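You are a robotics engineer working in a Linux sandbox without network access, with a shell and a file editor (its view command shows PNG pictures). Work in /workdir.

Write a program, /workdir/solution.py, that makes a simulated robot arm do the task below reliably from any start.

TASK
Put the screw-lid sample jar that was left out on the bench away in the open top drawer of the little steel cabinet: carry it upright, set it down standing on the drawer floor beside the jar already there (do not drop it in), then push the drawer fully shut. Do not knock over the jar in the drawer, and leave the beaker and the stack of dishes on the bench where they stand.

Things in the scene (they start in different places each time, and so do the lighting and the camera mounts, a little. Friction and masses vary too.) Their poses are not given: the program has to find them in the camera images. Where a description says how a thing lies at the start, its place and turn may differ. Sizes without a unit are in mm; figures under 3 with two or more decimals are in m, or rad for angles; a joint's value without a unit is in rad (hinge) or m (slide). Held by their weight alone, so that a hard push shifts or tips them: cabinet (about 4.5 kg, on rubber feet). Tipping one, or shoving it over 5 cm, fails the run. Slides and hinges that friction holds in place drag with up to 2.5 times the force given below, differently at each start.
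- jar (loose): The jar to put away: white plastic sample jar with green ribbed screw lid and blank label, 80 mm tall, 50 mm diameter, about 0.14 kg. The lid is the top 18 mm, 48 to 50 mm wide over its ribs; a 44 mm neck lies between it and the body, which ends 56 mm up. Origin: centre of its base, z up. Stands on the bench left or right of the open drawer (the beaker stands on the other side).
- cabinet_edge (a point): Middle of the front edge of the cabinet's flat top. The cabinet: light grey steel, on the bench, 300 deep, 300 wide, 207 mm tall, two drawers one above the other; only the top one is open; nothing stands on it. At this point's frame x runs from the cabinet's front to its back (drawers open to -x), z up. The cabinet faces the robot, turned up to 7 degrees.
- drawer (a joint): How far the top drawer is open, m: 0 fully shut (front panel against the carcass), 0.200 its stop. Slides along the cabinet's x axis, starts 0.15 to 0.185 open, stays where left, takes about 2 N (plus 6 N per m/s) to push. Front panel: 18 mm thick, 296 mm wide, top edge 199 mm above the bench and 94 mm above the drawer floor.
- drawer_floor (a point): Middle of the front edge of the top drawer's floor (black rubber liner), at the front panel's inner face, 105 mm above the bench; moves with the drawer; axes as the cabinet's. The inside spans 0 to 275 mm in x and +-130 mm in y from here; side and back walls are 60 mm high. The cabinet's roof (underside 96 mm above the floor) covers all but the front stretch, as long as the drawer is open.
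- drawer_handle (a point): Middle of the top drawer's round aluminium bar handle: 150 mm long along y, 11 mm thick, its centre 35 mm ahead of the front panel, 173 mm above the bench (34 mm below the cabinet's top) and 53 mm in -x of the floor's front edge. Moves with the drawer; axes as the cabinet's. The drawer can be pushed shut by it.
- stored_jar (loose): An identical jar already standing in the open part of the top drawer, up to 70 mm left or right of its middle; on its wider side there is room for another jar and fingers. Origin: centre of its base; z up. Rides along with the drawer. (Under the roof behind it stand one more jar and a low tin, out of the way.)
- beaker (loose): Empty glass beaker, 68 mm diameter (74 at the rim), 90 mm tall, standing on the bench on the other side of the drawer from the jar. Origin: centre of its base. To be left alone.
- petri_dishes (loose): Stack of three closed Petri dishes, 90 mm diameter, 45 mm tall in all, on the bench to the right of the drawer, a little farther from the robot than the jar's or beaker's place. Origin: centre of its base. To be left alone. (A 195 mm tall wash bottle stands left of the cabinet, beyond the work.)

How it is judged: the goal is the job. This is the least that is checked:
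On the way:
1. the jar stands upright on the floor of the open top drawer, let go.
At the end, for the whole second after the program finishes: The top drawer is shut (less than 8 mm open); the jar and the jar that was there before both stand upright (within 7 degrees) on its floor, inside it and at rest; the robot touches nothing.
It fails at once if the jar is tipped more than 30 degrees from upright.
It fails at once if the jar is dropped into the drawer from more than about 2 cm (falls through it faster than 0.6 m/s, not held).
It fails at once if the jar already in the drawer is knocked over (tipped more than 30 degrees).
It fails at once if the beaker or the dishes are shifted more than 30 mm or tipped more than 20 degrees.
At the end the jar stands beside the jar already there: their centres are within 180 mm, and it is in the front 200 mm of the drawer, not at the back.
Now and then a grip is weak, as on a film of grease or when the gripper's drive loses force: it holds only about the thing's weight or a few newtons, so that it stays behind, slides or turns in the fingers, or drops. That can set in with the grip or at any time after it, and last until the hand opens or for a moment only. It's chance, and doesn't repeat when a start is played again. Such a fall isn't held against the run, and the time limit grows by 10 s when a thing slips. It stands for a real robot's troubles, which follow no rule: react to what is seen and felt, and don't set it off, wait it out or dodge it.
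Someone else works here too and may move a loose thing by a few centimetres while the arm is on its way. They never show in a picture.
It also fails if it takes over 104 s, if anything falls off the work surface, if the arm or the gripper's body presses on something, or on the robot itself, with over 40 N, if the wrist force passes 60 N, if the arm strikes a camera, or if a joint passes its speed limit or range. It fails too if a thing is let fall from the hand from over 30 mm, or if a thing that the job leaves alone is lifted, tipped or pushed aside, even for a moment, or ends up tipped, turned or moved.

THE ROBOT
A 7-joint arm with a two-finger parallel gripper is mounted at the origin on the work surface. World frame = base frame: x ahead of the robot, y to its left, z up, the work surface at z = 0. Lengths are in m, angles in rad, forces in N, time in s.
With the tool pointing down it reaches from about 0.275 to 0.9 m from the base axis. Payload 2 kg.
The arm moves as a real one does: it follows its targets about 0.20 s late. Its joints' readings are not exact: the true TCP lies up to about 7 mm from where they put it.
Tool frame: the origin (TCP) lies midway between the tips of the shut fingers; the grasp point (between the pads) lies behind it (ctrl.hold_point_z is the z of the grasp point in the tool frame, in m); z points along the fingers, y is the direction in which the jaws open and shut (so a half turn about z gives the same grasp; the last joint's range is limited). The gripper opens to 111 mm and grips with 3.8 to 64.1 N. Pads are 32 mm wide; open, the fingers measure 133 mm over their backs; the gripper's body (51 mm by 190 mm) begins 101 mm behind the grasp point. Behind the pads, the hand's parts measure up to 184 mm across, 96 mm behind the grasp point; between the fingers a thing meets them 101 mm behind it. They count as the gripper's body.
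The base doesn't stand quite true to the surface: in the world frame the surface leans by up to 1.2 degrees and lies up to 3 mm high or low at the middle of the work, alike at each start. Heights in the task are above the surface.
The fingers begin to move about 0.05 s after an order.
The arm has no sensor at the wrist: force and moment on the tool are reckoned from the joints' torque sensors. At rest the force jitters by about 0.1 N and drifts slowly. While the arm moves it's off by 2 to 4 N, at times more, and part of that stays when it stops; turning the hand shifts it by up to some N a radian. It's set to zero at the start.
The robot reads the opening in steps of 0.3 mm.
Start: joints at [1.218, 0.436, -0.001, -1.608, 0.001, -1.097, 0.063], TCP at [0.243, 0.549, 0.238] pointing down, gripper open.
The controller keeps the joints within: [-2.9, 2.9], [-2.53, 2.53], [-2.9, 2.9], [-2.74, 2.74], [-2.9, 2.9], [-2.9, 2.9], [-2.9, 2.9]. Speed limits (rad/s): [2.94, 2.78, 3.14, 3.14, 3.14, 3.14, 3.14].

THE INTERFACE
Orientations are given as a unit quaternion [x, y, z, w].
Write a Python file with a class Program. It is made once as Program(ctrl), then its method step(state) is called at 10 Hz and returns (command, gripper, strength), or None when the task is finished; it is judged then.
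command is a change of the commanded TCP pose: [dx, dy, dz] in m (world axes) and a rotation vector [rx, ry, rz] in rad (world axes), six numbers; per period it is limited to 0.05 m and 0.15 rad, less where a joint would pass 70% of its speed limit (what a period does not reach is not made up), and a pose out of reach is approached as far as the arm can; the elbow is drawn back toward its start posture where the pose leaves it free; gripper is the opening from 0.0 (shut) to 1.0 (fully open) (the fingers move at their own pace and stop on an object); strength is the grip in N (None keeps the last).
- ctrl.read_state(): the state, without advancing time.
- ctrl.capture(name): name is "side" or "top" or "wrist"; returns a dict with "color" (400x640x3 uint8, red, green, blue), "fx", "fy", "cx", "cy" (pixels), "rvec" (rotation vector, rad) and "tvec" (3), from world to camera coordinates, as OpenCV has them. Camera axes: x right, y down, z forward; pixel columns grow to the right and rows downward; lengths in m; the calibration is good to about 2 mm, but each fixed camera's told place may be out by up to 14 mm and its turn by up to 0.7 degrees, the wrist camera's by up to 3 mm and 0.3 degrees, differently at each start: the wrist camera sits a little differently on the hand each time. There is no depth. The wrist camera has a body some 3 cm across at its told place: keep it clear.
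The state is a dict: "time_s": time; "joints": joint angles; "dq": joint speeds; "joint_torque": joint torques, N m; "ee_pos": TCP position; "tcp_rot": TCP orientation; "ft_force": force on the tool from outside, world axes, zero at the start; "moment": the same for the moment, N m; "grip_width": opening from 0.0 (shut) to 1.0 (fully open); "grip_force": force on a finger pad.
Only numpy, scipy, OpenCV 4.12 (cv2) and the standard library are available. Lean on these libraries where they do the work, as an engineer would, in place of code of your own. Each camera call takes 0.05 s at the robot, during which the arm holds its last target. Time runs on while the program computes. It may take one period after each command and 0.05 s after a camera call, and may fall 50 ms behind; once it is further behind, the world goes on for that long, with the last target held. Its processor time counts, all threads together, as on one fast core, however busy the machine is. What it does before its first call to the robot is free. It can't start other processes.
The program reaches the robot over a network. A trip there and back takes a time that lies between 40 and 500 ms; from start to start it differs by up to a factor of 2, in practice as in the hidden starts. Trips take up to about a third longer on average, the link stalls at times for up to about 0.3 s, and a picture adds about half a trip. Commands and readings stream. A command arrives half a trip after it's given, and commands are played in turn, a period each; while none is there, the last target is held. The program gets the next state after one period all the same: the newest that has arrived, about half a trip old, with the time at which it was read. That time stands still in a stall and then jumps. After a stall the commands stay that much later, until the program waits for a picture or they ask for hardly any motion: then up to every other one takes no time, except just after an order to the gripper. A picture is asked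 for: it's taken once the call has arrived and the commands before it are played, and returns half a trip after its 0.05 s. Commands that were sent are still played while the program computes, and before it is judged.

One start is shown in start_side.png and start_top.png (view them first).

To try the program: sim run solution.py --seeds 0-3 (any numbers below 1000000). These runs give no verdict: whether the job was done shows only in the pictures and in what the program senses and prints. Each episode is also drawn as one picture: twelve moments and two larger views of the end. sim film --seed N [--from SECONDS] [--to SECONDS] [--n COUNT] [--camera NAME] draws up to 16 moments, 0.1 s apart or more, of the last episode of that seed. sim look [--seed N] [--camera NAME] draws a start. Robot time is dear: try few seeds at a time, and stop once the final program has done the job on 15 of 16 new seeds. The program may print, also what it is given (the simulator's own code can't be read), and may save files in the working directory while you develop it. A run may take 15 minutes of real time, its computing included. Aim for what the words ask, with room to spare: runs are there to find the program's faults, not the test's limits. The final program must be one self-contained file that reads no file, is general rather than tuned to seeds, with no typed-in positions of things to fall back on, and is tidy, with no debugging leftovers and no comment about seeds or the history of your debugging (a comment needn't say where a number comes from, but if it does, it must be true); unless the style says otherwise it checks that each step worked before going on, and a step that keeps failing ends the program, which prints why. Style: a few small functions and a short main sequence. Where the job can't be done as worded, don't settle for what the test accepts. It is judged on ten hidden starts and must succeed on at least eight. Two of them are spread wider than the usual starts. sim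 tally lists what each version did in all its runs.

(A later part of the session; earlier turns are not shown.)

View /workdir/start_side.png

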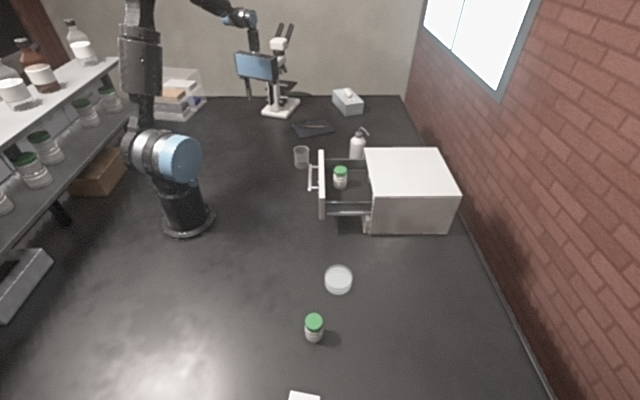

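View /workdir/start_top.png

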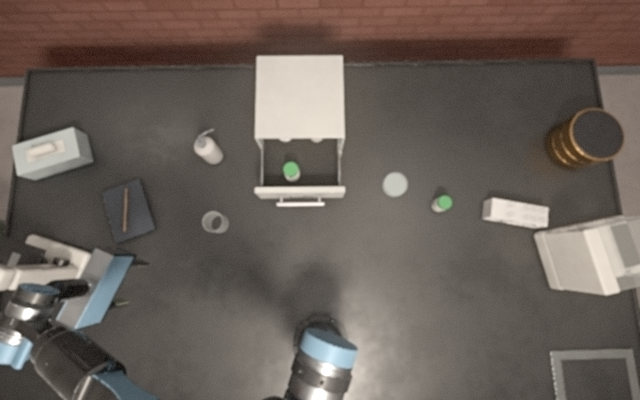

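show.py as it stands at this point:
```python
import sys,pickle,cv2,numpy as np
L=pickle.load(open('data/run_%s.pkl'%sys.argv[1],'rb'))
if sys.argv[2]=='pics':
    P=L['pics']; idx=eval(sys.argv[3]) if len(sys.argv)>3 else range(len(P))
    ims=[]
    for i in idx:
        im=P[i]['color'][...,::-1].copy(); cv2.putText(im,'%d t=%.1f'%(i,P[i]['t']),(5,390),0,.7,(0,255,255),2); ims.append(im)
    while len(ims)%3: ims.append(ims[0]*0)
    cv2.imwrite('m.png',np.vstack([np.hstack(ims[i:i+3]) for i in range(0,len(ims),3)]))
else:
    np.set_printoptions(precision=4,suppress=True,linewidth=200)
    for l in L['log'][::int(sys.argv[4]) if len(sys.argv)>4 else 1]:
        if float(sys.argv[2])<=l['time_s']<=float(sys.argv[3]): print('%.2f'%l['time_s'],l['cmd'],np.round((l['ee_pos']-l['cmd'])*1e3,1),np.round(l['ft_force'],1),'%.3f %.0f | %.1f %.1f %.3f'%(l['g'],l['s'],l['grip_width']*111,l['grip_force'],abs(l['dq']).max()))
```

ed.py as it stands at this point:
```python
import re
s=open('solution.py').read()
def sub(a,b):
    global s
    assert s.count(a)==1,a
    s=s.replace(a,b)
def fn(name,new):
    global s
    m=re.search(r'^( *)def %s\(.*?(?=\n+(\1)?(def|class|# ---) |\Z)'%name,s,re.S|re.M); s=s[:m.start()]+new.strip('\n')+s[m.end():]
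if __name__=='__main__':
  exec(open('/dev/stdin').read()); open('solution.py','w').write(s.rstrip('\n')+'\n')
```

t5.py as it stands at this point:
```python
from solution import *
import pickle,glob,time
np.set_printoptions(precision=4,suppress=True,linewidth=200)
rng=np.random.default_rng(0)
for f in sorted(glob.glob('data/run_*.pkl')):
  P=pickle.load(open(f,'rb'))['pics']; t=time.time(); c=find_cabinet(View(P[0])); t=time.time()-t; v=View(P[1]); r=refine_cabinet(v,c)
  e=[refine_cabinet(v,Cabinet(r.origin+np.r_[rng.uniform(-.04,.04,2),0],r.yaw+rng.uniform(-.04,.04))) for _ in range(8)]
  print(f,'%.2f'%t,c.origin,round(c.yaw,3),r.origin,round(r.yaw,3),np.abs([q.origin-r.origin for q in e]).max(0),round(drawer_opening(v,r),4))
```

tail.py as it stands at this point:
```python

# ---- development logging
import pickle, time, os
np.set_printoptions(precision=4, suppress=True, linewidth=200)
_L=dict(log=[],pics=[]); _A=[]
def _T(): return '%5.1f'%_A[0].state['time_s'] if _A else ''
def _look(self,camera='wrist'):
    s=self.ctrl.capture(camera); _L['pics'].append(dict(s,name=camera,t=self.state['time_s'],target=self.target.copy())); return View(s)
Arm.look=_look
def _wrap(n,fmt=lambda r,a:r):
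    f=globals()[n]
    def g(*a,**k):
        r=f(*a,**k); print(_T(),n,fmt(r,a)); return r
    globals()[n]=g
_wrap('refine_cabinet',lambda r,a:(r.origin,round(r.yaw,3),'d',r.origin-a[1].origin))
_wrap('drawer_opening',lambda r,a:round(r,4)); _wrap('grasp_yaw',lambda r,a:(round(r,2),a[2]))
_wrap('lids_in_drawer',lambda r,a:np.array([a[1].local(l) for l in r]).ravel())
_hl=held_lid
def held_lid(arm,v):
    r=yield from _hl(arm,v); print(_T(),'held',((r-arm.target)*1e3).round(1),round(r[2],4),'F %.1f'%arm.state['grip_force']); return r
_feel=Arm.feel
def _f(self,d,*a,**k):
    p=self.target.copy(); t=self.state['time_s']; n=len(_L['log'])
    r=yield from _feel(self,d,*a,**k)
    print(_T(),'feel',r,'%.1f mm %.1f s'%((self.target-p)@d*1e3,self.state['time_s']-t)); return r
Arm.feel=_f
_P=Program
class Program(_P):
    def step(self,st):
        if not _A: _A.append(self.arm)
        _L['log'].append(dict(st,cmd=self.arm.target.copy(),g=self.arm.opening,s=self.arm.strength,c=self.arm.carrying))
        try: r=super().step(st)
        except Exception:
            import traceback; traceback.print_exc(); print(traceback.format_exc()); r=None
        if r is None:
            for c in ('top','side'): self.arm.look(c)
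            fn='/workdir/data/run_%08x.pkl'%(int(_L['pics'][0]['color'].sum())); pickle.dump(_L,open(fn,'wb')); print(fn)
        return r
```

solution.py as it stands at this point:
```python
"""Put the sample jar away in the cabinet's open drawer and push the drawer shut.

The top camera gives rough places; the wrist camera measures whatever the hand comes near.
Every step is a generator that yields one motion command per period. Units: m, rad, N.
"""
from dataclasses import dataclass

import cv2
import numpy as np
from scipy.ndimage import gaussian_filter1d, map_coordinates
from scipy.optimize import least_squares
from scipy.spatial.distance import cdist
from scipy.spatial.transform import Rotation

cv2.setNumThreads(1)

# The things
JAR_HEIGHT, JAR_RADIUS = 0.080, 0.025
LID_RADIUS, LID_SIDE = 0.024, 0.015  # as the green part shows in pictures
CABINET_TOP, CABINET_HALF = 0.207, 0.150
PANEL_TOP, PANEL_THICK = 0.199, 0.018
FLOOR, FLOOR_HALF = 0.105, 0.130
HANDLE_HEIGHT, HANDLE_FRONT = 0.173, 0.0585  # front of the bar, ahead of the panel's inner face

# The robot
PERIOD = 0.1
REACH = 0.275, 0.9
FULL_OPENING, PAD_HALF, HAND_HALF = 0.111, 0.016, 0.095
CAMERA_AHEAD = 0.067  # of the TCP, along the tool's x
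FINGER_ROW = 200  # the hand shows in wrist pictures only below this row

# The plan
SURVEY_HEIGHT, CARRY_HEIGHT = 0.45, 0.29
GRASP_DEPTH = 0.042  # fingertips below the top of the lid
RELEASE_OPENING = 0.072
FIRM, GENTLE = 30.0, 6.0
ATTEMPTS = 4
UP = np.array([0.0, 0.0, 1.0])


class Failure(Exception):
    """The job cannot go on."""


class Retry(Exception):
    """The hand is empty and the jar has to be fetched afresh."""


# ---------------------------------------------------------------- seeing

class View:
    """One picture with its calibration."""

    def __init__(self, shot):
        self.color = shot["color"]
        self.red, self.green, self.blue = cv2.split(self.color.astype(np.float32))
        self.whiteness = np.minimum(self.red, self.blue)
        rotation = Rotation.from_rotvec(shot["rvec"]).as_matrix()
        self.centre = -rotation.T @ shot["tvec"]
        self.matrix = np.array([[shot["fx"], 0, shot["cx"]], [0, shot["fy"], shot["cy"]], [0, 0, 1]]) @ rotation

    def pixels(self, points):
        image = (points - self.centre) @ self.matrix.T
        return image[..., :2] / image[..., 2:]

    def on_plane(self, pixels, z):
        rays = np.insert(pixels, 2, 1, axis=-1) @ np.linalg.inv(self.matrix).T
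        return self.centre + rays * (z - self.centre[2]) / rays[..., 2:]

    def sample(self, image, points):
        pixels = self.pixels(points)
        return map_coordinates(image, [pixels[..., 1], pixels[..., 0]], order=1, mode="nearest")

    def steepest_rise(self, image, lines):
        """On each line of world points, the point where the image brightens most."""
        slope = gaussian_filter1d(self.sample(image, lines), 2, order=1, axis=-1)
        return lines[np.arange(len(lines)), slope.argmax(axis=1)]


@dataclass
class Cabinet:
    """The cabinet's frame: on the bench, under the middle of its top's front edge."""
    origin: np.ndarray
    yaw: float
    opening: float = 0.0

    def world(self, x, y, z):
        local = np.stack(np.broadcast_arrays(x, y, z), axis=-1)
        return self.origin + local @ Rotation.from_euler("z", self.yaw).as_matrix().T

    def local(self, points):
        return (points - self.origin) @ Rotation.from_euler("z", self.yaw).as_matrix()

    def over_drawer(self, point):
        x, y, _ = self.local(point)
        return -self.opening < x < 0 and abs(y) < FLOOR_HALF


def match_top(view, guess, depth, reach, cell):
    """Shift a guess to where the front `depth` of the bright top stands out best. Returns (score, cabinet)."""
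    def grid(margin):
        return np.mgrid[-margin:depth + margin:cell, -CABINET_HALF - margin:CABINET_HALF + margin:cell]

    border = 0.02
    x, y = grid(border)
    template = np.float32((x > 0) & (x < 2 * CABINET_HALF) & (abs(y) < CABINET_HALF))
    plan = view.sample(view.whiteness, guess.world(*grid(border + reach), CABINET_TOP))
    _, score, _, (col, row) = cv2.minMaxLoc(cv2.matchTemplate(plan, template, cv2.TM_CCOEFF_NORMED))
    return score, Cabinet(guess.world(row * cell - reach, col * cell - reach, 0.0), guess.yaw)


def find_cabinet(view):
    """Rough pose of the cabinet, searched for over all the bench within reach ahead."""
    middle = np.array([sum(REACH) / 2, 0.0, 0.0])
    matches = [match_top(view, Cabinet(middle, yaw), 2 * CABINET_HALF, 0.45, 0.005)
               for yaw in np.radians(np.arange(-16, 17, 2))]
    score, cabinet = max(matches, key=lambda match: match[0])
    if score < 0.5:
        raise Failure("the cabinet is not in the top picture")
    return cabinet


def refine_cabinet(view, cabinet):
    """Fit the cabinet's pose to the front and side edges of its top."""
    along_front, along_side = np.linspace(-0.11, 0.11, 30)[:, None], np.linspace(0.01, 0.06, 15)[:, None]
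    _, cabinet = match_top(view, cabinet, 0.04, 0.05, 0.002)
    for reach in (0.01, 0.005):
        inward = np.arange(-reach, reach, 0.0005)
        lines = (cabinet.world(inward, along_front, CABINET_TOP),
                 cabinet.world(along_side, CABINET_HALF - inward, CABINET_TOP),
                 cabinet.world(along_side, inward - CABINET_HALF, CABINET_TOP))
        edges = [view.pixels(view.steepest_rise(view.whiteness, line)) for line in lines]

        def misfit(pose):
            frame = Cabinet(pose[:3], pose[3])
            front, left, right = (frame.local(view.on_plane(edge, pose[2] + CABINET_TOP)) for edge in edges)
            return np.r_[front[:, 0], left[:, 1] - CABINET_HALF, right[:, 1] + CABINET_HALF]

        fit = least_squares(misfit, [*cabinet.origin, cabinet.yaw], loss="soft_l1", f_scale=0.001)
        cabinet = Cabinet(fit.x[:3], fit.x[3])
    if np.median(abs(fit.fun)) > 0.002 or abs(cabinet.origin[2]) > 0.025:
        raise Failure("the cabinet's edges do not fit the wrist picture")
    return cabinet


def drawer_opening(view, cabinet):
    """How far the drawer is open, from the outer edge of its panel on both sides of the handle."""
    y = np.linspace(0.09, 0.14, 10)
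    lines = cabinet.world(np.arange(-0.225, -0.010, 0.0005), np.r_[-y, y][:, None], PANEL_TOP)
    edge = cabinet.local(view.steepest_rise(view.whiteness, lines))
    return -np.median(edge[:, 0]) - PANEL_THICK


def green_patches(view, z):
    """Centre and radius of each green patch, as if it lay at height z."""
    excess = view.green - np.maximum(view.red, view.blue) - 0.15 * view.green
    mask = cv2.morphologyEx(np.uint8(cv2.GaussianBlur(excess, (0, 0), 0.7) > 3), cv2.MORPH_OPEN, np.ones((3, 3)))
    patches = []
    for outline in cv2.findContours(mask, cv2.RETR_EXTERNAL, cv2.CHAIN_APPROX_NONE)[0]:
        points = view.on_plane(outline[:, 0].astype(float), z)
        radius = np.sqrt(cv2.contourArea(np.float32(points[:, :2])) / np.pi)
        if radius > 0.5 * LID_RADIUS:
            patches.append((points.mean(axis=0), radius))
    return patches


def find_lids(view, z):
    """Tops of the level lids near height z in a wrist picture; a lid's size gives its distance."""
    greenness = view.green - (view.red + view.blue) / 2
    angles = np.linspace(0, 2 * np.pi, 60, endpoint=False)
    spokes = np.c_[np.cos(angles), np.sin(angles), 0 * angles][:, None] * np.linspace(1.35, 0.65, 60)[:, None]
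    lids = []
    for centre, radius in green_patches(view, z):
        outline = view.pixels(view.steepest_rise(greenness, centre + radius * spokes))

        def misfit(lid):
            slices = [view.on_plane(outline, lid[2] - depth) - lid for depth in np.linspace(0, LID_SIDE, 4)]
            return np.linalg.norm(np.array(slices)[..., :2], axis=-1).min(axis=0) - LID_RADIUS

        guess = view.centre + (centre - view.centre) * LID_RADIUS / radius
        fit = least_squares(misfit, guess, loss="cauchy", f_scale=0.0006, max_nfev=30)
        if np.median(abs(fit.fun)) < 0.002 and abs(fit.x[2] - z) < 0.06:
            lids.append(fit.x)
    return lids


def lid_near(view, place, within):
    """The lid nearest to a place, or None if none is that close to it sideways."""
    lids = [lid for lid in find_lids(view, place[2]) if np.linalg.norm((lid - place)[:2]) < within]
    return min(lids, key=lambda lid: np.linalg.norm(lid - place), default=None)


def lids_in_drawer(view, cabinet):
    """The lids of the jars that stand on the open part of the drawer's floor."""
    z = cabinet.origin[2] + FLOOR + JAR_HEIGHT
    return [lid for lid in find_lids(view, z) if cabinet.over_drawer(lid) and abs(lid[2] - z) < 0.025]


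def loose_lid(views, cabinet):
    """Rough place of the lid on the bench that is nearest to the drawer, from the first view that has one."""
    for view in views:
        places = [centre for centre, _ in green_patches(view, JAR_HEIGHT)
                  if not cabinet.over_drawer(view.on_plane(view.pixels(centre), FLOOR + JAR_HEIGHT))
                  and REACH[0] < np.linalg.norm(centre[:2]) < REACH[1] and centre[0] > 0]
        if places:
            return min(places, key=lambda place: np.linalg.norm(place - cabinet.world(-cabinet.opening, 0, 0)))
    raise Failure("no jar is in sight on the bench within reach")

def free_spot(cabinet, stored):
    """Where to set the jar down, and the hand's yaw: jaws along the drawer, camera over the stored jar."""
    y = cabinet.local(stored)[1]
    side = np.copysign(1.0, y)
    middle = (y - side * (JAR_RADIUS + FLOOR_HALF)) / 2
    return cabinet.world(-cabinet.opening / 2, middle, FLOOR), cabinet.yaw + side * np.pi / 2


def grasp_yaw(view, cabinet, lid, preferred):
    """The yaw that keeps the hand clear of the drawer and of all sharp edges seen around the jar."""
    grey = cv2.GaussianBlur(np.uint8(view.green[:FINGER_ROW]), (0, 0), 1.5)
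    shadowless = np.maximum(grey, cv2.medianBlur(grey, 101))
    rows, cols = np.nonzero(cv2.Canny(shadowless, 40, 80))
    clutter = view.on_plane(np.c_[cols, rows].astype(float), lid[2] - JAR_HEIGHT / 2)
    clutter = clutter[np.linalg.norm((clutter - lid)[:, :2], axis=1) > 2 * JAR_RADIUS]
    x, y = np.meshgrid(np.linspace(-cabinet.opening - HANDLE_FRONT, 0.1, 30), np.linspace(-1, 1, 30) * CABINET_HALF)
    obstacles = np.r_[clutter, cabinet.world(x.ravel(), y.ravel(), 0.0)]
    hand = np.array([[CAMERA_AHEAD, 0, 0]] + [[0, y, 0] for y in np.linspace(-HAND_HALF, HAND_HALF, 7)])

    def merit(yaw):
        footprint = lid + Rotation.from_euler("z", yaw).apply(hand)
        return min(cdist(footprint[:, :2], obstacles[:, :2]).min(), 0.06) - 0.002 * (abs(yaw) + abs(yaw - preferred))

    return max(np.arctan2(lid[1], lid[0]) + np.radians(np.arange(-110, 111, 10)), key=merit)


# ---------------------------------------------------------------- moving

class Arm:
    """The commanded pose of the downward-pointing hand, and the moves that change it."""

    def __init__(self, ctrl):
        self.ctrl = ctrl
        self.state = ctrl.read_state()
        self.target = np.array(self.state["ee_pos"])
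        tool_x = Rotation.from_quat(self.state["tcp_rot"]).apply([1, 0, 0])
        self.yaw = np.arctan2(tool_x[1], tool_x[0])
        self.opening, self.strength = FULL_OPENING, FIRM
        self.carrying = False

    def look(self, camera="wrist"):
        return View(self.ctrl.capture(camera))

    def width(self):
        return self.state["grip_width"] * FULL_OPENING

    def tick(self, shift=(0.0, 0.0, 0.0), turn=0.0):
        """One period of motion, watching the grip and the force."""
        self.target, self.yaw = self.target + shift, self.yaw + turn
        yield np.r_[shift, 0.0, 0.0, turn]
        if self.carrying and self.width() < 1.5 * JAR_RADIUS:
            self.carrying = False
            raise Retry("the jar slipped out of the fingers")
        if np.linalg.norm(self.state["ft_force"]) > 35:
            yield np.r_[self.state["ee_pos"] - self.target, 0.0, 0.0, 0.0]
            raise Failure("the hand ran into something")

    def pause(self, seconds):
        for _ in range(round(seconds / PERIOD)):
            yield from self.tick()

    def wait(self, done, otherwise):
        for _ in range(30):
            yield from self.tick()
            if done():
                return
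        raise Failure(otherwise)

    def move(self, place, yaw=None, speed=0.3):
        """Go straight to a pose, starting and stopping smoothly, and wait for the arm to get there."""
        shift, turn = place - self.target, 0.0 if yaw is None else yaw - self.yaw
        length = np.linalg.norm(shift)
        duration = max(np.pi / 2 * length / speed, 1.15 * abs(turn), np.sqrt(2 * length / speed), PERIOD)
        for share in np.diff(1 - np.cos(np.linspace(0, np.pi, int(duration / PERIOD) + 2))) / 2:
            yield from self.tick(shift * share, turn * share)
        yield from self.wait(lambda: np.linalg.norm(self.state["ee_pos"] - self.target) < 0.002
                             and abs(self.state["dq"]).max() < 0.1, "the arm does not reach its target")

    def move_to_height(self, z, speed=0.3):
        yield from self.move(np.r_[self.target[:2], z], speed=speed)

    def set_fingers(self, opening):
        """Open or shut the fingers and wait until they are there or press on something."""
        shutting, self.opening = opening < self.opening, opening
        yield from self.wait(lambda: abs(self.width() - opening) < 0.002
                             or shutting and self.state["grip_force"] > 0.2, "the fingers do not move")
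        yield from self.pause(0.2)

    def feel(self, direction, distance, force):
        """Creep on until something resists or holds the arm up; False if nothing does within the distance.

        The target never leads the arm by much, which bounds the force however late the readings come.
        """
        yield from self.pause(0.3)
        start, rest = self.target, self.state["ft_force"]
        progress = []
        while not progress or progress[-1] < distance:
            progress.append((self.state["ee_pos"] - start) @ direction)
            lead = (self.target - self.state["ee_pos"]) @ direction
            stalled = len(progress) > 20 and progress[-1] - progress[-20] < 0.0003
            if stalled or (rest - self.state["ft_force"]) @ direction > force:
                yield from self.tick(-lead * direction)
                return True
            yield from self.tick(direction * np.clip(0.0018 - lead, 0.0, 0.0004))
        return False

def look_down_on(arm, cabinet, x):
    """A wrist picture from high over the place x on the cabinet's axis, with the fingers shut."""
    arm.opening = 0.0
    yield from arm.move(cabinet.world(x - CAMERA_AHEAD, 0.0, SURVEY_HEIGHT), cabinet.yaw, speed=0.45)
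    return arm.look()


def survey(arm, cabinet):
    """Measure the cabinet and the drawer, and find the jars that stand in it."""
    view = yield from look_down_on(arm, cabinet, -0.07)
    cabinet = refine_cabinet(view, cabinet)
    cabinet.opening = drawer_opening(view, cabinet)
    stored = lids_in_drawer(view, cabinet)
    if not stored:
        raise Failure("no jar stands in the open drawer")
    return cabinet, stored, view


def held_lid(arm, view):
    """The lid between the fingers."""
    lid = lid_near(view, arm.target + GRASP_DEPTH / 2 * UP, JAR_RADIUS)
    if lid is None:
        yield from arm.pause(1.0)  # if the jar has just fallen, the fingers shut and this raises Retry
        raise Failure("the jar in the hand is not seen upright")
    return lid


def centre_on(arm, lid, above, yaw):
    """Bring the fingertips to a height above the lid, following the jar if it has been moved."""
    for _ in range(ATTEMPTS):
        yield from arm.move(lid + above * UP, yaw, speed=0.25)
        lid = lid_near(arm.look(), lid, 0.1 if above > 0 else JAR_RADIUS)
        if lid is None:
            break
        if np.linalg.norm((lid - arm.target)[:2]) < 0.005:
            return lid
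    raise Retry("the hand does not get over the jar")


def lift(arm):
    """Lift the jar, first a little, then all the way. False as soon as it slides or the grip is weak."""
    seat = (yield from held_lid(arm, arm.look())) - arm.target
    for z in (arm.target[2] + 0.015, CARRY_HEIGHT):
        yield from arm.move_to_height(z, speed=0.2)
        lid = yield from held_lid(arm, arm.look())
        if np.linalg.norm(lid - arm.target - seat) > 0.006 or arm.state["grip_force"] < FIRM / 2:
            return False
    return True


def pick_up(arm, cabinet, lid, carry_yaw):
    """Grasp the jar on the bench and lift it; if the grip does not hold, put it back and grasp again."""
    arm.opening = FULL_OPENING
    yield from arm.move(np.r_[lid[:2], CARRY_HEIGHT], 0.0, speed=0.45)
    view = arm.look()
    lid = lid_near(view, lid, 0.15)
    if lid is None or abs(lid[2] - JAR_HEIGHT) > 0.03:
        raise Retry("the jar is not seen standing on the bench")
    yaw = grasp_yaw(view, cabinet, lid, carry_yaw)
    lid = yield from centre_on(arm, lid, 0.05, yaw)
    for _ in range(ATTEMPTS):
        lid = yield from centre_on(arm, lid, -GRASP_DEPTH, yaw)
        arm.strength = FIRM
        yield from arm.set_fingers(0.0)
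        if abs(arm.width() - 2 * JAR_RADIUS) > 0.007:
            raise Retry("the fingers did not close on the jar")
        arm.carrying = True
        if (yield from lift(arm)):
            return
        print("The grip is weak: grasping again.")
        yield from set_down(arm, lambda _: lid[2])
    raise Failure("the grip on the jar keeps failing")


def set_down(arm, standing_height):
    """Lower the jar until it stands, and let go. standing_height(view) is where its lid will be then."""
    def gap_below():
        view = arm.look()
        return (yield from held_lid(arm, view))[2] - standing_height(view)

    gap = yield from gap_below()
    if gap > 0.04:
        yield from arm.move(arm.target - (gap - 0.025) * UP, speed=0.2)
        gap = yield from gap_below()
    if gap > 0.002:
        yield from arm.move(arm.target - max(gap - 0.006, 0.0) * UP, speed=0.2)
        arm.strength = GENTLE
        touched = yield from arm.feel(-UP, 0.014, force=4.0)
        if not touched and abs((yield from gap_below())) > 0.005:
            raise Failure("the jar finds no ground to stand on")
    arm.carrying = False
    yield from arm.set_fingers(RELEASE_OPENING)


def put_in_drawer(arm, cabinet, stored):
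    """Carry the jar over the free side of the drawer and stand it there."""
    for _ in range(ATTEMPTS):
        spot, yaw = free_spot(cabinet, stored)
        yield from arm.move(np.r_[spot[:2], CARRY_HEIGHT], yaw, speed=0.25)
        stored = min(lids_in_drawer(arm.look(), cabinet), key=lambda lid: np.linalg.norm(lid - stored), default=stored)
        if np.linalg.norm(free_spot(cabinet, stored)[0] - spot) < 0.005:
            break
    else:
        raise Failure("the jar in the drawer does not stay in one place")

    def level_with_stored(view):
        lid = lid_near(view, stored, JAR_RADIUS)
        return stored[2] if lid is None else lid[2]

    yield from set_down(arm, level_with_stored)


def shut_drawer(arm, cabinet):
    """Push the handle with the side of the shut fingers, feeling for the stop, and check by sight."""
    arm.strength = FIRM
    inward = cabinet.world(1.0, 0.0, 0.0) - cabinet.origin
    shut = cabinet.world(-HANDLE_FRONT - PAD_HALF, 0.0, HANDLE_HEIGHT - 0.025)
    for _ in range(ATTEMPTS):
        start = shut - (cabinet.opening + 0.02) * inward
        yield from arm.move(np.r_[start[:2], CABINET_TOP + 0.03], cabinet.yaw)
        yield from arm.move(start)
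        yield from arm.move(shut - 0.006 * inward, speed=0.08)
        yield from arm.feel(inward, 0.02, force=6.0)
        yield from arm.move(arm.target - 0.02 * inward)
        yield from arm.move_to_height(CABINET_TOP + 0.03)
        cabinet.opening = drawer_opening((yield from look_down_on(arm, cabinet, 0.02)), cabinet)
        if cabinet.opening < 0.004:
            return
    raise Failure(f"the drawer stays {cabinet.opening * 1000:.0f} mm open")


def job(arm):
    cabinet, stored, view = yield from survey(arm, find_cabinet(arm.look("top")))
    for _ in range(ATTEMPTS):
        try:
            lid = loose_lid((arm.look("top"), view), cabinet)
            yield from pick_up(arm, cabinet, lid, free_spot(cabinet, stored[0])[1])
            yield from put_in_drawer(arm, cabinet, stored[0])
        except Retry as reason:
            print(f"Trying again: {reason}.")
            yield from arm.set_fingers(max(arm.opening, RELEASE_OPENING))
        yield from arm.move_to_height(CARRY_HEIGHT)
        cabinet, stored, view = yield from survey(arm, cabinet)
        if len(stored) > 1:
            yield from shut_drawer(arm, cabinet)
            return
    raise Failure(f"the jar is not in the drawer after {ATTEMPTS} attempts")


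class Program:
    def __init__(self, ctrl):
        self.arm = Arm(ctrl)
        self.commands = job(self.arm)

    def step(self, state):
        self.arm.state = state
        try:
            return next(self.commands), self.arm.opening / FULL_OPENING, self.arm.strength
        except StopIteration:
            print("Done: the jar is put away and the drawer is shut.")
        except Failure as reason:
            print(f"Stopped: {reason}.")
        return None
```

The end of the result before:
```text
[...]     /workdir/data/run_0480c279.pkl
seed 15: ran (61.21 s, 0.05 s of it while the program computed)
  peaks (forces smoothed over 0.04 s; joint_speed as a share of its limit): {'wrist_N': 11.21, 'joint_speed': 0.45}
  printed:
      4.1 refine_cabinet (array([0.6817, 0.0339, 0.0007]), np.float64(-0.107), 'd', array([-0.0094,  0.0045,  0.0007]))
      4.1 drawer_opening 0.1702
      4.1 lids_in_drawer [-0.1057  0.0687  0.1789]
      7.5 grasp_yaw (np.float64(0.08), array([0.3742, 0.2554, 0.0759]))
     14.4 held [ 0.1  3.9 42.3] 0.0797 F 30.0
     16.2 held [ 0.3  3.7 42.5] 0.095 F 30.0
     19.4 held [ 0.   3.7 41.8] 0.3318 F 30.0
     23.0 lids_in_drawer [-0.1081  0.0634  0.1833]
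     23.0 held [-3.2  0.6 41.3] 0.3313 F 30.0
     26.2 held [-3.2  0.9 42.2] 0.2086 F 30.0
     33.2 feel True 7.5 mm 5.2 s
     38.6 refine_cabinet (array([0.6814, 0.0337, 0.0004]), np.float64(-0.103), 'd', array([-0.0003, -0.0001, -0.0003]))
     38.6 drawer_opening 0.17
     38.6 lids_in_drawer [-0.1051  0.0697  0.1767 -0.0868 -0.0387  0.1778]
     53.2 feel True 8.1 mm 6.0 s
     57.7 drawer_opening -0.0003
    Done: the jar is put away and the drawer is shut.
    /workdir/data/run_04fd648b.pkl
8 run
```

```bash
cd /workdir; python3 show.py 04cf889f 47 55 2; python3 show.py 0480c279 12 18 3; python3 -c "
from solution import *
import pickle
P=pickle.load(open('data/run_0480c279.pkl','rb'))['pics']
for i,s in enumerate(P):
  if s['name']=='wrist': print(i,s['target'],find_lids(View(s),.07),green_patches(View(s),.07))
"; python3 show.py 0480c279 pics "range(3,9)"
```

View /workdir/m.png

```text
47.01 [ 0.584  -0.0397  0.1493] [-43.3   2.9   0.1] [-0.8  5.   7.4] 0.000 30 | 0.5 2.7 0.187
47.22 [ 0.5948 -0.0403  0.1493] [-38.4   2.6   0.1] [-3.3  4.1  4.9] 0.000 30 | 0.5 2.7 0.184
47.42 [ 0.6033 -0.0407  0.1493] [-32.7   2.2   0.1] [-3.1  3.8  6. ] 0.000 30 | 0.5 2.7 0.172
47.57 [ 0.6091 -0.041   0.1493] [-28.9   2.    0.1] [-3.3  4.9  5.1] 0.000 30 | 0.5 2.6 0.153
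47.75 [ 0.6121 -0.0412  0.1493] [-21.6   1.6   0.1] [-2.3  2.7  6.7] 0.000 30 | 0.5 2.6 0.130
48.02 [ 0.6124 -0.0412  0.1493] [-10.4   0.9   0. ] [-3.2  1.9  7.8] 0.000 30 | 0.5 2.5 0.091
48.20 [ 0.6124 -0.0412  0.1493] [-5.1  0.6  0. ] [-2.9  2.6  7.4] 0.000 30 | 0.5 2.5 0.058
48.41 [ 0.6124 -0.0412  0.1493] [-2.1  0.5 -0. ] [-2.1  3.1  6.8] 0.000 30 | 0.5 2.5 0.020
48.60 [ 0.6124 -0.0412  0.1493] [-1.6  0.5 -0. ] [-2.1  2.8  6.3] 0.000 30 | 0.5 2.5 0.004
48.78 [ 0.6124 -0.0412  0.1493] [-1.6  0.4  0. ] [-2.1  2.6  6.4] 0.000 30 | 0.5 2.5 0.004
49.02 [ 0.6127 -0.0412  0.1493] [-1.8  0.4 -0. ] [-2.   2.7  6.8] 0.000 30 | 0.5 2.5 0.004
49.22 [ 0.6127 -0.0412  0.1493] [-1.7  0.4 -0. ] [-2.1  2.7  6.8] 0.000 30 | 0.5 2.5 0.002
49.41 [ 0.6128 -0.0412  0.1493] [-1.7  0.5 -0. ] [-2.2  2.7  6.7] 0.000 30 | 0.5 2.5 0.003
49.60 [ 0.6129 -0.0412  0.1493] [-1.8  0.5  0. ] [-2.2  2.4  6.2] 0.000 30 | 0.5 2.5 0.004
49.77 [ 0.6129 -0.0412  0.1493] [-1.8  0.4  0. ] [-2.2  2.6  6.3] 0.000 30 | 0.5 2.5 0.005
50.00 [ 0.6129 -0.0412  0.1493] [-1.8  0.4 -0.1] [-2.2  2.6  6.3] 0.000 30 | 0.5 2.5 0.003
50.17 [ 0.613  -0.0412  0.1493] [-1.7  0.4  0. ] [-2.5  2.5  6.2] 0.000 30 | 0.5 2.5 0.003
50.32 [ 0.613  -0.0412  0.1493] [-1.7  0.4  0. ] [-2.3  2.6  6.2] 0.000 30 | 0.5 2.5 0.003
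50.62 [ 0.6131 -0.0412  0.1493] [-1.8  0.4  0. ] [-2.5  2.6  6.3] 0.000 30 | 0.5 2.5 0.004
50.81 [ 0.6131 -0.0412  0.1493] [-1.7  0.5  0. ] [-2.6  2.6  6.2] 0.000 30 | 0.5 2.5 0.004
51.02 [ 0.6132 -0.0412  0.1493] [-1.8  0.5  0. ] [-2.5  2.7  6. ] 0.000 30 | 0.5 2.5 0.003
51.19 [ 0.6132 -0.0413  0.1493] [-1.7  0.4  0. ] [-2.4  2.7  5.9] 0.000 30 | 0.5 2.5 0.004
51.40 [ 0.6132 -0.0413  0.1493] [-1.8  0.4  0. ] [-2.6  2.7  5.8] 0.000 30 | 0.5 2.5 0.004
51.60 [ 0.6133 -0.0413  0.1493] [-1.8  0.5 -0. ] [-2.7  2.8  5.7] 0.000 30 | 0.5 2.5 0.004
51.82 [ 0.6133 -0.0413  0.1493] [-1.8  0.4  0. ] [-2.6  2.9  5.5] 0.000 30 | 0.5 2.5 0.005
52.01 [ 0.6133 -0.0413  0.1493] [-1.8  0.5  0.1] [-2.6  2.9  5.4] 0.000 30 | 0.5 2.5 0.006
52.20 [ 0.6134 -0.0413  0.1493] [-1.7  0.4  0.1] [-2.7  2.8  5.5] 0.000 30 | 0.5 2.5 0.003
52.40 [ 0.6134 -0.0413  0.1493] [-1.7  0.5 -0. ] [-2.7  2.9  6. ] 0.000 30 | 0.5 2.5 0.002
52.58 [ 0.6135 -0.0413  0.1493] [-1.8  0.4  0. ] [-2.7  2.8  5.9] 0.000 30 | 0.5 2.5 0.004
52.82 [ 0.6135 -0.0413  0.1493] [-1.8  0.5 -0. ] [-2.7  2.9  6. ] 0.000 30 | 0.5 2.5 0.003
52.98 [ 0.6135 -0.0413  0.1493] [-1.8  0.4  0. ] [-2.7  2.8  5.6] 0.000 30 | 0.5 2.5 0.003
53.17 [ 0.6136 -0.0413  0.1493] [-1.7  0.5  0. ] [-2.7  2.9  5.5] 0.000 30 | 0.5 2.5 0.002
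53.41 [ 0.6136 -0.0413  0.1493] [-1.8  0.4  0. ] [-2.8  2.8  5.3] 0.000 30 | 0.5 2.5 0.002
53.58 [ 0.6136 -0.0413  0.1493] [-1.8  0.4  0.1] [-2.8  2.9  5.3] 0.000 30 | 0.5 2.5 0.002
53.79 [ 0.6089 -0.041   0.1493] [ 3.   0.2 -0. ] [-2.7  3.1  6. ] 0.000 30 | 0.5 2.5 0.004
54.01 [ 0.5948 -0.0403  0.1493] [17.2 -0.6  0. ] [-2.5  3.3  6. ] 0.000 30 | 0.5 2.5 0.003
54.20 [ 0.5919 -0.0401  0.1493] [20.2 -0.8  0. ] [-1.9  3.   6.2] 0.000 30 | 0.5 2.2 0.012
54.39 [ 0.5919 -0.0401  0.1493] [17.5 -0.8 -1.2] [4.9 1.7 1.5] 0.000 30 | 0.5 0.0 0.132
54.58 [ 0.5919 -0.0401  0.1493] [ 5.8 -0.4  0.2] [5.  3.7 0.8] 0.000 30 | 0.5 0.0 0.127
54.81 [ 0.5919 -0.0401  0.1493] [1.2 0.4 1. ] [ 3.8  2.6 -0.5] 0.000 30 | 0.5 0.0 0.012
54.99 [ 0.5919 -0.0401  0.1622] [  0.6   0.3 -12.3] [3.4 2.4 0.5] 0.000 30 | 0.5 0.0 0.004
12.11 [ 0.4927 -0.2788  0.1172] [0.  0.2 3.2] [-0.2  1.1 -0.4] 0.111 30 | 111.1 0.0 0.014
12.41 [ 0.4943 -0.2787  0.0825] [-1.4  0.3 37.6] [-0.3  0.9  0.2] 0.111 30 | 111.1 0.0 0.025
12.68 [ 0.4963 -0.2785  0.0399] [-1.9 -0.1 67.1] [0.5 1.2 1.6] 0.111 30 | 111.1 0.0 0.221
12.95 [ 0.4968 -0.2784  0.0293] [-1.9  0.1 39. ] [-1.4  2.5  1.3] 0.111 30 | 111.1 0.0 0.289
13.31 [ 0.4968 -0.2784  0.0293] [-0.6  0.5  2.9] [-0.6  2.4  0.4] 0.111 30 | 111.1 0.0 0.073
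14.05 [ 0.4968 -0.2784  0.0293] [0.2 0.4 0.4] [-1.   2.2  0.4] 0.000 30 | 111.1 0.0 0.004
14.35 [ 0.4968 -0.2784  0.0293] [0.2 0.6 0.2] [-0.6  2.3  0.1] 0.000 30 | 65.4 0.0 0.033
14.63 [ 0.4968 -0.2784  0.0293] [0.  0.5 0.2] [-0.4  2.2 -1.9] 0.000 30 | 49.4 30.0 0.036
15.39 [ 0.4968 -0.2784  0.0293] [0.2 0.4 0.4] [-0.3  1.9 -1.8] 0.000 30 | 49.4 30.0 0.004
15.70 [ 0.4968 -0.2784  0.0293] [0.2 0.5 0.3] [-0.1  1.6 -1.6] 0.000 30 | 49.4 30.0 0.024
16.00 [ 0.4968 -0.2784  0.0293] [0.2 0.4 0.3] [-0.5  1.9 -1.7] 0.000 30 | 49.4 30.0 0.029
1 [ 0.56064791 -0.00282227  0.45      ] [array([ 0.48661021, -0.29614275,  0.0453344 ])] [(array([ 0.49383663, -0.28039435,  0.07      ]), np.float64(0.026180119422975642)), (array([0.64458606, 0.03072663, 0.07      ]), np.float64(0.03163315674659058))]
3 [ 0.49568249 -0.27053012  0.29      ] [array([ 0.49254236, -0.27883012,  0.06990578])] [(array([ 0.49250642, -0.27845718,  0.07      ]), np.float64(0.025129144745939434)), (array([0.66695554, 0.11296045, 0.07      ]), np.float64(0.02501294826683649))]
4 [ 0.49254236 -0.27883012  0.11990578] [array([ 0.49681279, -0.27840755,  0.07129127])] [(array([ 0.49559579, -0.27889698,  0.07      ]), np.float64(0.025078820420449278))]
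5 [ 0.49681279 -0.27840755  0.02929129] [array([ 0.49564151, -0.27932623,  0.07467043])] [(array([ 0.49668353, -0.2780534 ,  0.07      ]), np.float64(0.02602337181765223))]
6 [ 0.49681279 -0.27840755  0.02929129] [] [(array([ 0.49146863, -0.26630466,  0.07      ]), np.float64(0.02784859921177468))]
```

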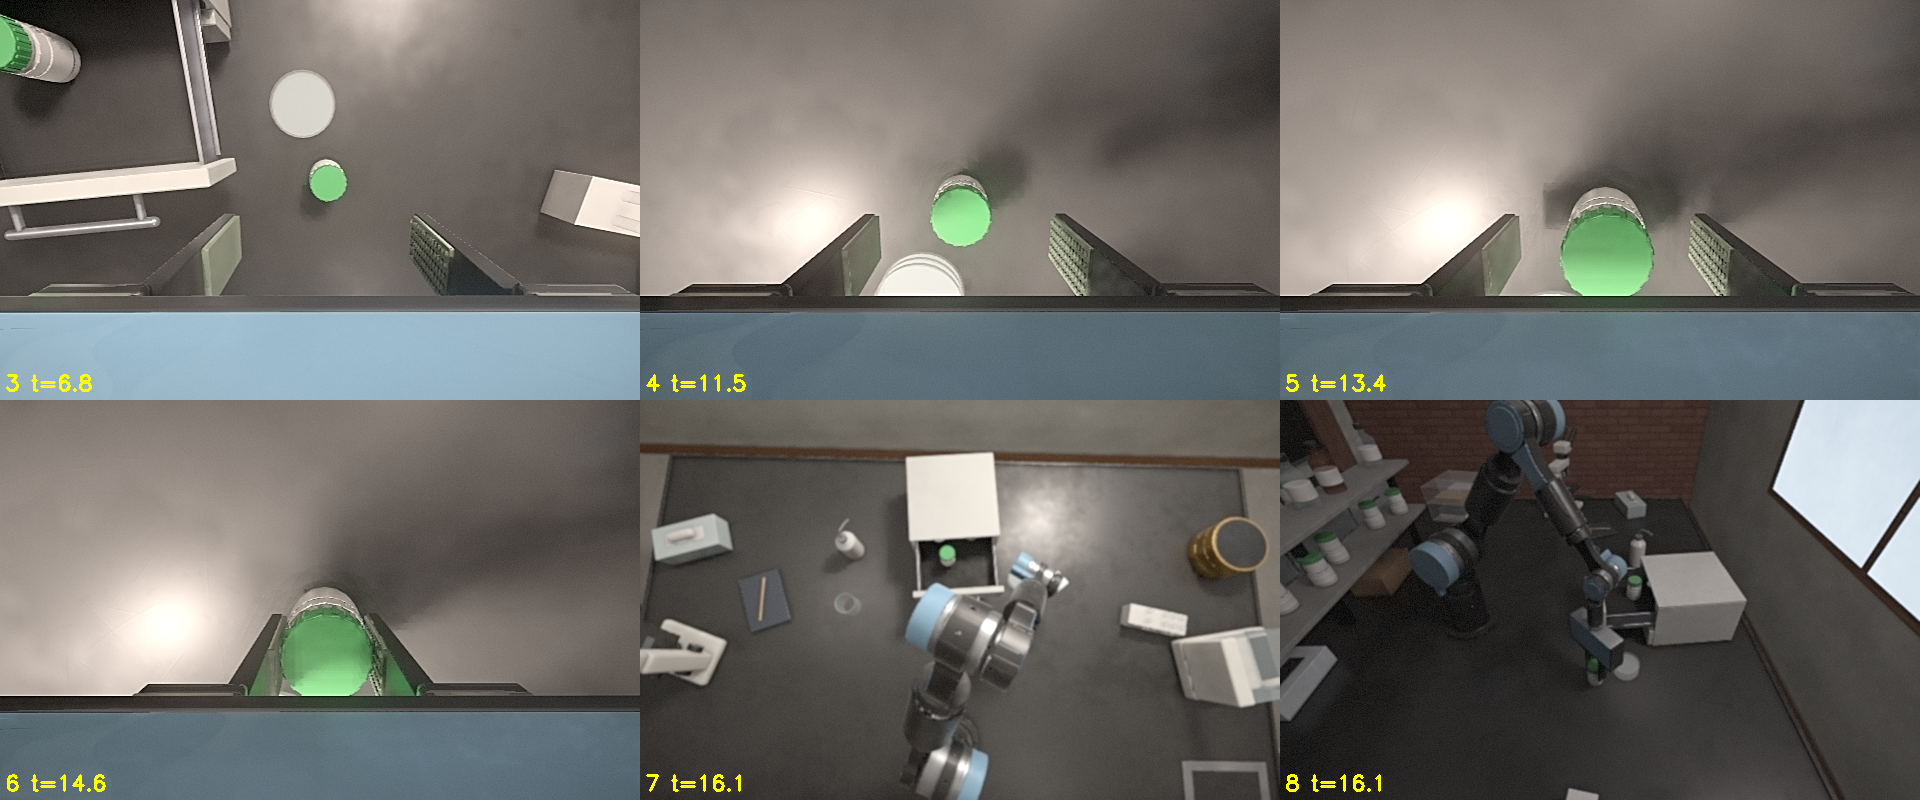

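```bash
cd /workdir; python3 ed.py <<'E'
fn('green_patches','''
def green_patches(view, z):
    """Centre and radius of the largest circle within each green patch, as if it lay at height z."""
    excess = view.green - np.maximum(view.red, view.blue) - 0.15 * view.green
    mask = np.uint8(cv2.GaussianBlur(excess, (0, 0), 0.7) > 3)
    inside = cv2.distanceTransform(mask, cv2.DIST_L2, 5)
    count, labels = cv2.connectedComponents(np.uint8(inside > 2))
    patches = []
    for label in range(1, count):
        _, size, _, (col, row) = cv2.minMaxLoc(inside, np.uint8(labels == label))
        centre, edge = view.on_plane(np.array([[col, row], [col + size, row]]), z)
        radius = np.linalg.norm(edge - centre)
        if radius > 0.4 * LID_RADIUS:
            patches.append((centre, radius))
    return patches
''')
fn('find_lids','''
def fit_lid(view, lid):
    """Improve a guess at a level lid's top from its outline, whose size gives the distance; None if it is no lid."""
    greenness = view.green - (view.red + view.blue) / 2
    angles = np.linspace(0, 2 * np.pi, 60, endpoint=False)
    spokes = np.c_[np.cos(angles), np.sin(angles), 0 * angles][:, None] * np.linspace(1.4, 0.7, 60)[:, None]

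    def misfit(top, outline):
        slices = [view.on_plane(outline, top[2] - depth) - top for depth in np.linspace(0, LID_SIDE, 4)]
        return np.linalg.norm(np.array(slices)[..., :2], axis=-1).min(axis=0) - LID_RADIUS

    for _ in range(2):
        outline = view.pixels(view.steepest_rise(greenness, lid + LID_RADIUS * spokes))
        fit = least_squares(misfit, lid, args=(outline,), loss="cauchy", f_scale=0.0006, max_nfev=20)
        lid = fit.x
    return lid if np.median(abs(fit.fun)) < 0.002 else None


def find_lids(view, z):
    """Tops of the level lids near height z in a wrist picture."""
    guesses = [view.centre + (centre - view.centre) * LID_RADIUS / radius for centre, radius in green_patches(view, z)]
    lids = [fit_lid(view, guess) for guess in guesses if abs(guess[2] - z) < 0.15]
    return [lid for lid in lids if lid is not None and abs(lid[2] - z) < 0.06]
''')
fn('grasp_yaw','''
def obstacles_around(view, cabinet, lid):
    """Ground plan points of the drawer and of all sharp edges seen around the jar."""
    grey = cv2.GaussianBlur(np.uint8(view.green[:FINGER_ROW]), (0, 0), 1.5)
    shadowless = np.maximum(grey, cv2.medianBlur(grey, 101))
    rows, cols = np.nonzero(cv2.Canny(shadowless, 40, 80))
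    clutter = view.on_plane(np.c_[cols, rows].astype(float), lid[2] - JAR_HEIGHT / 2)
    clutter = clutter[np.linalg.norm((clutter - lid)[:, :2], axis=1) > 2 * JAR_RADIUS]
    x, y = np.meshgrid(np.linspace(-cabinet.opening - HANDLE_FRONT, 0.1, 30), np.linspace(-1, 1, 30) * CABINET_HALF)
    return np.r_[clutter, cabinet.world(x.ravel(), y.ravel(), 0.0)][:, :2]


def grasp_yaw(lid, obstacles, current, later):
    """The yaw that keeps the hand clear of the obstacles, with little turning from the current yaw to the later one."""
    hand = np.array([[CAMERA_AHEAD, 0, 0]] + [[0, y, 0] for y in np.linspace(-HAND_HALF, HAND_HALF, 7)])

    def merit(yaw):
        footprint = lid + Rotation.from_euler("z", yaw).apply(hand)
        clearance = min(cdist(footprint[:, :2], obstacles).min(), 0.07)
        return clearance - 0.002 * abs(yaw - current) - 0.0015 * abs(yaw - later)

    return max(np.arctan2(lid[1], lid[0]) + np.radians(np.arange(-110, 111, 10)), key=merit)
''')
sub("def feel(self, direction, distance, force):","def feel(self, direction, distance, force, max_lead):")
sub("The target never leads the arm by much, which","The target leads the arm by max_lead at most, which")
sub("np.clip(0.0018 - lead","np.clip(max_lead - lead")
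sub("force=4.0)","force=4.0, max_lead=0.0018)")
sub("force=6.0)","force=6.0, max_lead=0.0035)")
sub("- self.target) < 0.002\n","- self.target) < 0.003\n")
sub("def centre_on(arm, lid, above, yaw):","def centre_on(arm, lid, above, yaw_for):")
sub("lid + above * UP, yaw, speed","lid + above * UP, yaw_for(lid), speed")
sub('''    yaw = grasp_yaw(view, cabinet, lid, carry_yaw)
    lid = yield from centre_on(arm, lid, 0.05, yaw)''','''    obstacles = obstacles_around(view, cabinet, lid)
    lid = yield from centre_on(arm, lid, 0.05, lambda place: grasp_yaw(place, obstacles, arm.yaw, carry_yaw))''')
sub("-GRASP_DEPTH, yaw)","-GRASP_DEPTH, lambda _: arm.yaw)")
E
sed -i 's/(round(r,2),a\[2\])/(round(r,2),a[0])/' tail.py
cat > t6.py <<'E'
from solution import *
import pickle,glob,time
np.set_printoptions(precision=1,suppress=True,linewidth=250)
T=0
for f in sorted(glob.glob('data/run_*.pkl')):
  P=pickle.load(open(f,'rb'))['pics']; c=refine_cabinet(View(P[1]),find_cabinet(View(P[0]))); c.opening=drawer_opening(View(P[1]),c)
  o=[]
  for i,s in enumerate(P):
    if s['name']!='wrist': continue
    v=View(s); t=time.time(); h=lid_near(v,s['target']+.021*UP,.025); T=max(T,time.time()-t)
    if h is not None: o.append('h%.0f'%((h-s['target'])[2]*1e3))
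    elif s['target'][2]>.44: o.append('S'+'/'.join('%.0f'%(l[2]*1e3) for l in lids_in_drawer(v,c)))
    else:
      h=lid_near(v,np.r_[s['target'][:2],.08],.1); o.append('b%.0f'%(h[2]*1e3) if h is not None else '--')
    if s['target'][2]<.44 and c.over_drawer(s['target']): o[-1]+='+'+'/'.join('%.0f'%(l[2]*1e3) for l in lids_in_drawer(v,c))
  print(f[9:17],*o,'|',[ (loose_lid([View(P[k])],c)*1e3).round()[:2].tolist() for k in (0,)])
print(T)
E
python3 t6.py
```

```text
04594951 S184 b76 b78 h45 h43 h44 h43 h43+183 h43+183 h44+183/208 S184/180 S | [[382.0, 479.0]]
047fbe94 S179 b65 h-27 h43 h41 h41 h41 h41+181 h41+181 h40+180/206 S176/179 S | [[453.0, -414.0]]
0480c279 S185 b71 b71 h45 h45 | [[496.0, -273.0]]
0496eeb8 S181 b71 b73 b74 h43 h41 h41 h42 h42+182 h42+183 h43+185/209 S181/185 S | [[537.0, -322.0]]
04a43c95 S180 b76 h-24 h37 h35 h36 h35 h35+183 h35+183 h34+184/203 S176/182 | [[512.0, 342.0]]
04a773a8 S179 b74 h-24 h44 h42 h42 h41 h38+182 h14+181 --+183 S179/180 S | [[412.0, 295.0]]
04aea3a3 S173 b65 b69 b69 h45 h44 h44 h44 h42+180 h42+180 h44+181/207 S181/177 S | [[373.0, -422.0]]
04bfdfcf S177 b65 h-22 h-30 h43 h41 h41 h41 h41+181 h41+181 h42+182/207 S177/182 S | [[485.0, -295.0]]
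04cc8ed9 S177 b74 b77 h45 h44 h44 h43 h43+179 h44+179 h44+180/205 S176/181 S | [[477.0, 482.0]]
04cdf125 S185 b79 h-27 h43 h43 h43 h42 h42+188 h42+187 h42+186 S183/185 S | [[524.0, 325.0]]
04ce2960 S186 b84 h-32 h44 h43 h43 h43 h42+186 h42+186 h43+184/211 h54+184/184 S186/187 S | [[501.0, 314.0]]
04cf889f S178 b67 b71 b69 h44 h44 h44 h44 h44+183 h44+184 --+184 S180/183 S S | [[414.0, -459.0]]
04ddee18 S183 b82 h-34 h44 h43 h28 h29 h29 S184 b82 h-33 h45 h42 h28 h28 h28 S188 b83 h-33 h44 h42 h42 h41 h43+184 h43+184 h44+184/210 S185/189 S | [[403.0, 341.0]]
04e928ee S187 b78 b84 h42 h41 h41 h39 h41+186 h41+186 h42+186 S187/191 S | [[569.0, 327.0]]
04eeccc3 S182 b69 h-27 h-30 h44 h43 h43 h43 h43+183 h43+183 h43+183/208 S182/181 S | [[472.0, -383.0]]
04fd648b S179 b76 b80 h43 h42 h43 h42 h42+184 h41+184 h42+186/209 S178/177 S | [[381.0, 263.0]]
0.03771710395812988
```

```bash
cd /workdir; cat > t7.py <<'E'
from solution import *
import pickle
out=[]
for f,i in (('04a773a8',9),('04a773a8',10),('04a773a8',11),('04cf889f',12),('0480c279',6),('04a43c95',11)):
  s=pickle.load(open(f'data/run_{f}.pkl','rb'))['pics'][i]; view=View(s); z=s['target'][2]+.021
  excess = view.green - np.maximum(view.red, view.blue) - 0.15 * view.green
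  mask = np.uint8(cv2.GaussianBlur(excess, (0, 0), 0.7) > 3)
  im=s['color'][...,::-1].copy(); cv2.drawContours(im,cv2.findContours(mask,cv2.RETR_LIST,1)[0],-1,(255,0,0))
  for c,r in green_patches(view,z):
    p=view.pixels(c); cv2.circle(im,tuple(p.astype(int)),int(np.linalg.norm(view.pixels(c+[r,0,0])-p)),(0,0,255))
    g=view.centre + (c - view.centre) * LID_RADIUS / r; l=fit_lid(view,g); print(f,i,g-s['target'],None if l is None else l-s['target'])
  out.append(cv2.resize(im[170:320,230:420],None,fx=3,fy=3,interpolation=0))
cv2.imwrite('m.png',np.vstack([np.hstack(out[:3]),np.hstack(out[3:])]))
E
python3 t7.py
```

View /workdir/m.png

```text
04a773a8 9 [ 0.05017691  0.0937204  -0.10739064] [ 0.04982479  0.09372352 -0.10828909]
04a773a8 9 [ 0.00486668 -0.01332134 -0.00860918] [ 0.00011742 -0.00043673  0.03846968]
04a773a8 10 [ 0.04885973  0.0917994  -0.10488202] [ 0.04993594  0.09370968 -0.10875787]
04a773a8 10 [ 0.00496439 -0.01332003 -0.00870427] [ 0.00245488 -0.00656163  0.01400527]
04a773a8 11 [0.0497093  0.09419683 0.01811139] [0.05004793 0.09333507 0.01587441]
04a773a8 11 [ 0.00502935 -0.01341164 -0.0086764 ] None
04cf889f 12 [ 0.00126951 -0.09371734  0.02299009] [ 0.0012275  -0.09316151  0.01898424]
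04cf889f 12 [-0.00420498  0.01384484 -0.02221298] None
0480c279 6 [-0.00171149 -0.00165714  0.04270495] [-0.00096178 -0.00108711  0.04488264]
04a43c95 11 [-0.01432542  0.10125605  0.01695961] [-0.01471735  0.10174226  0.01516189]
04a43c95 11 [-0.00026137 -0.00239401  0.02995004] [-0.00046046 -0.00253556  0.03438464]
```

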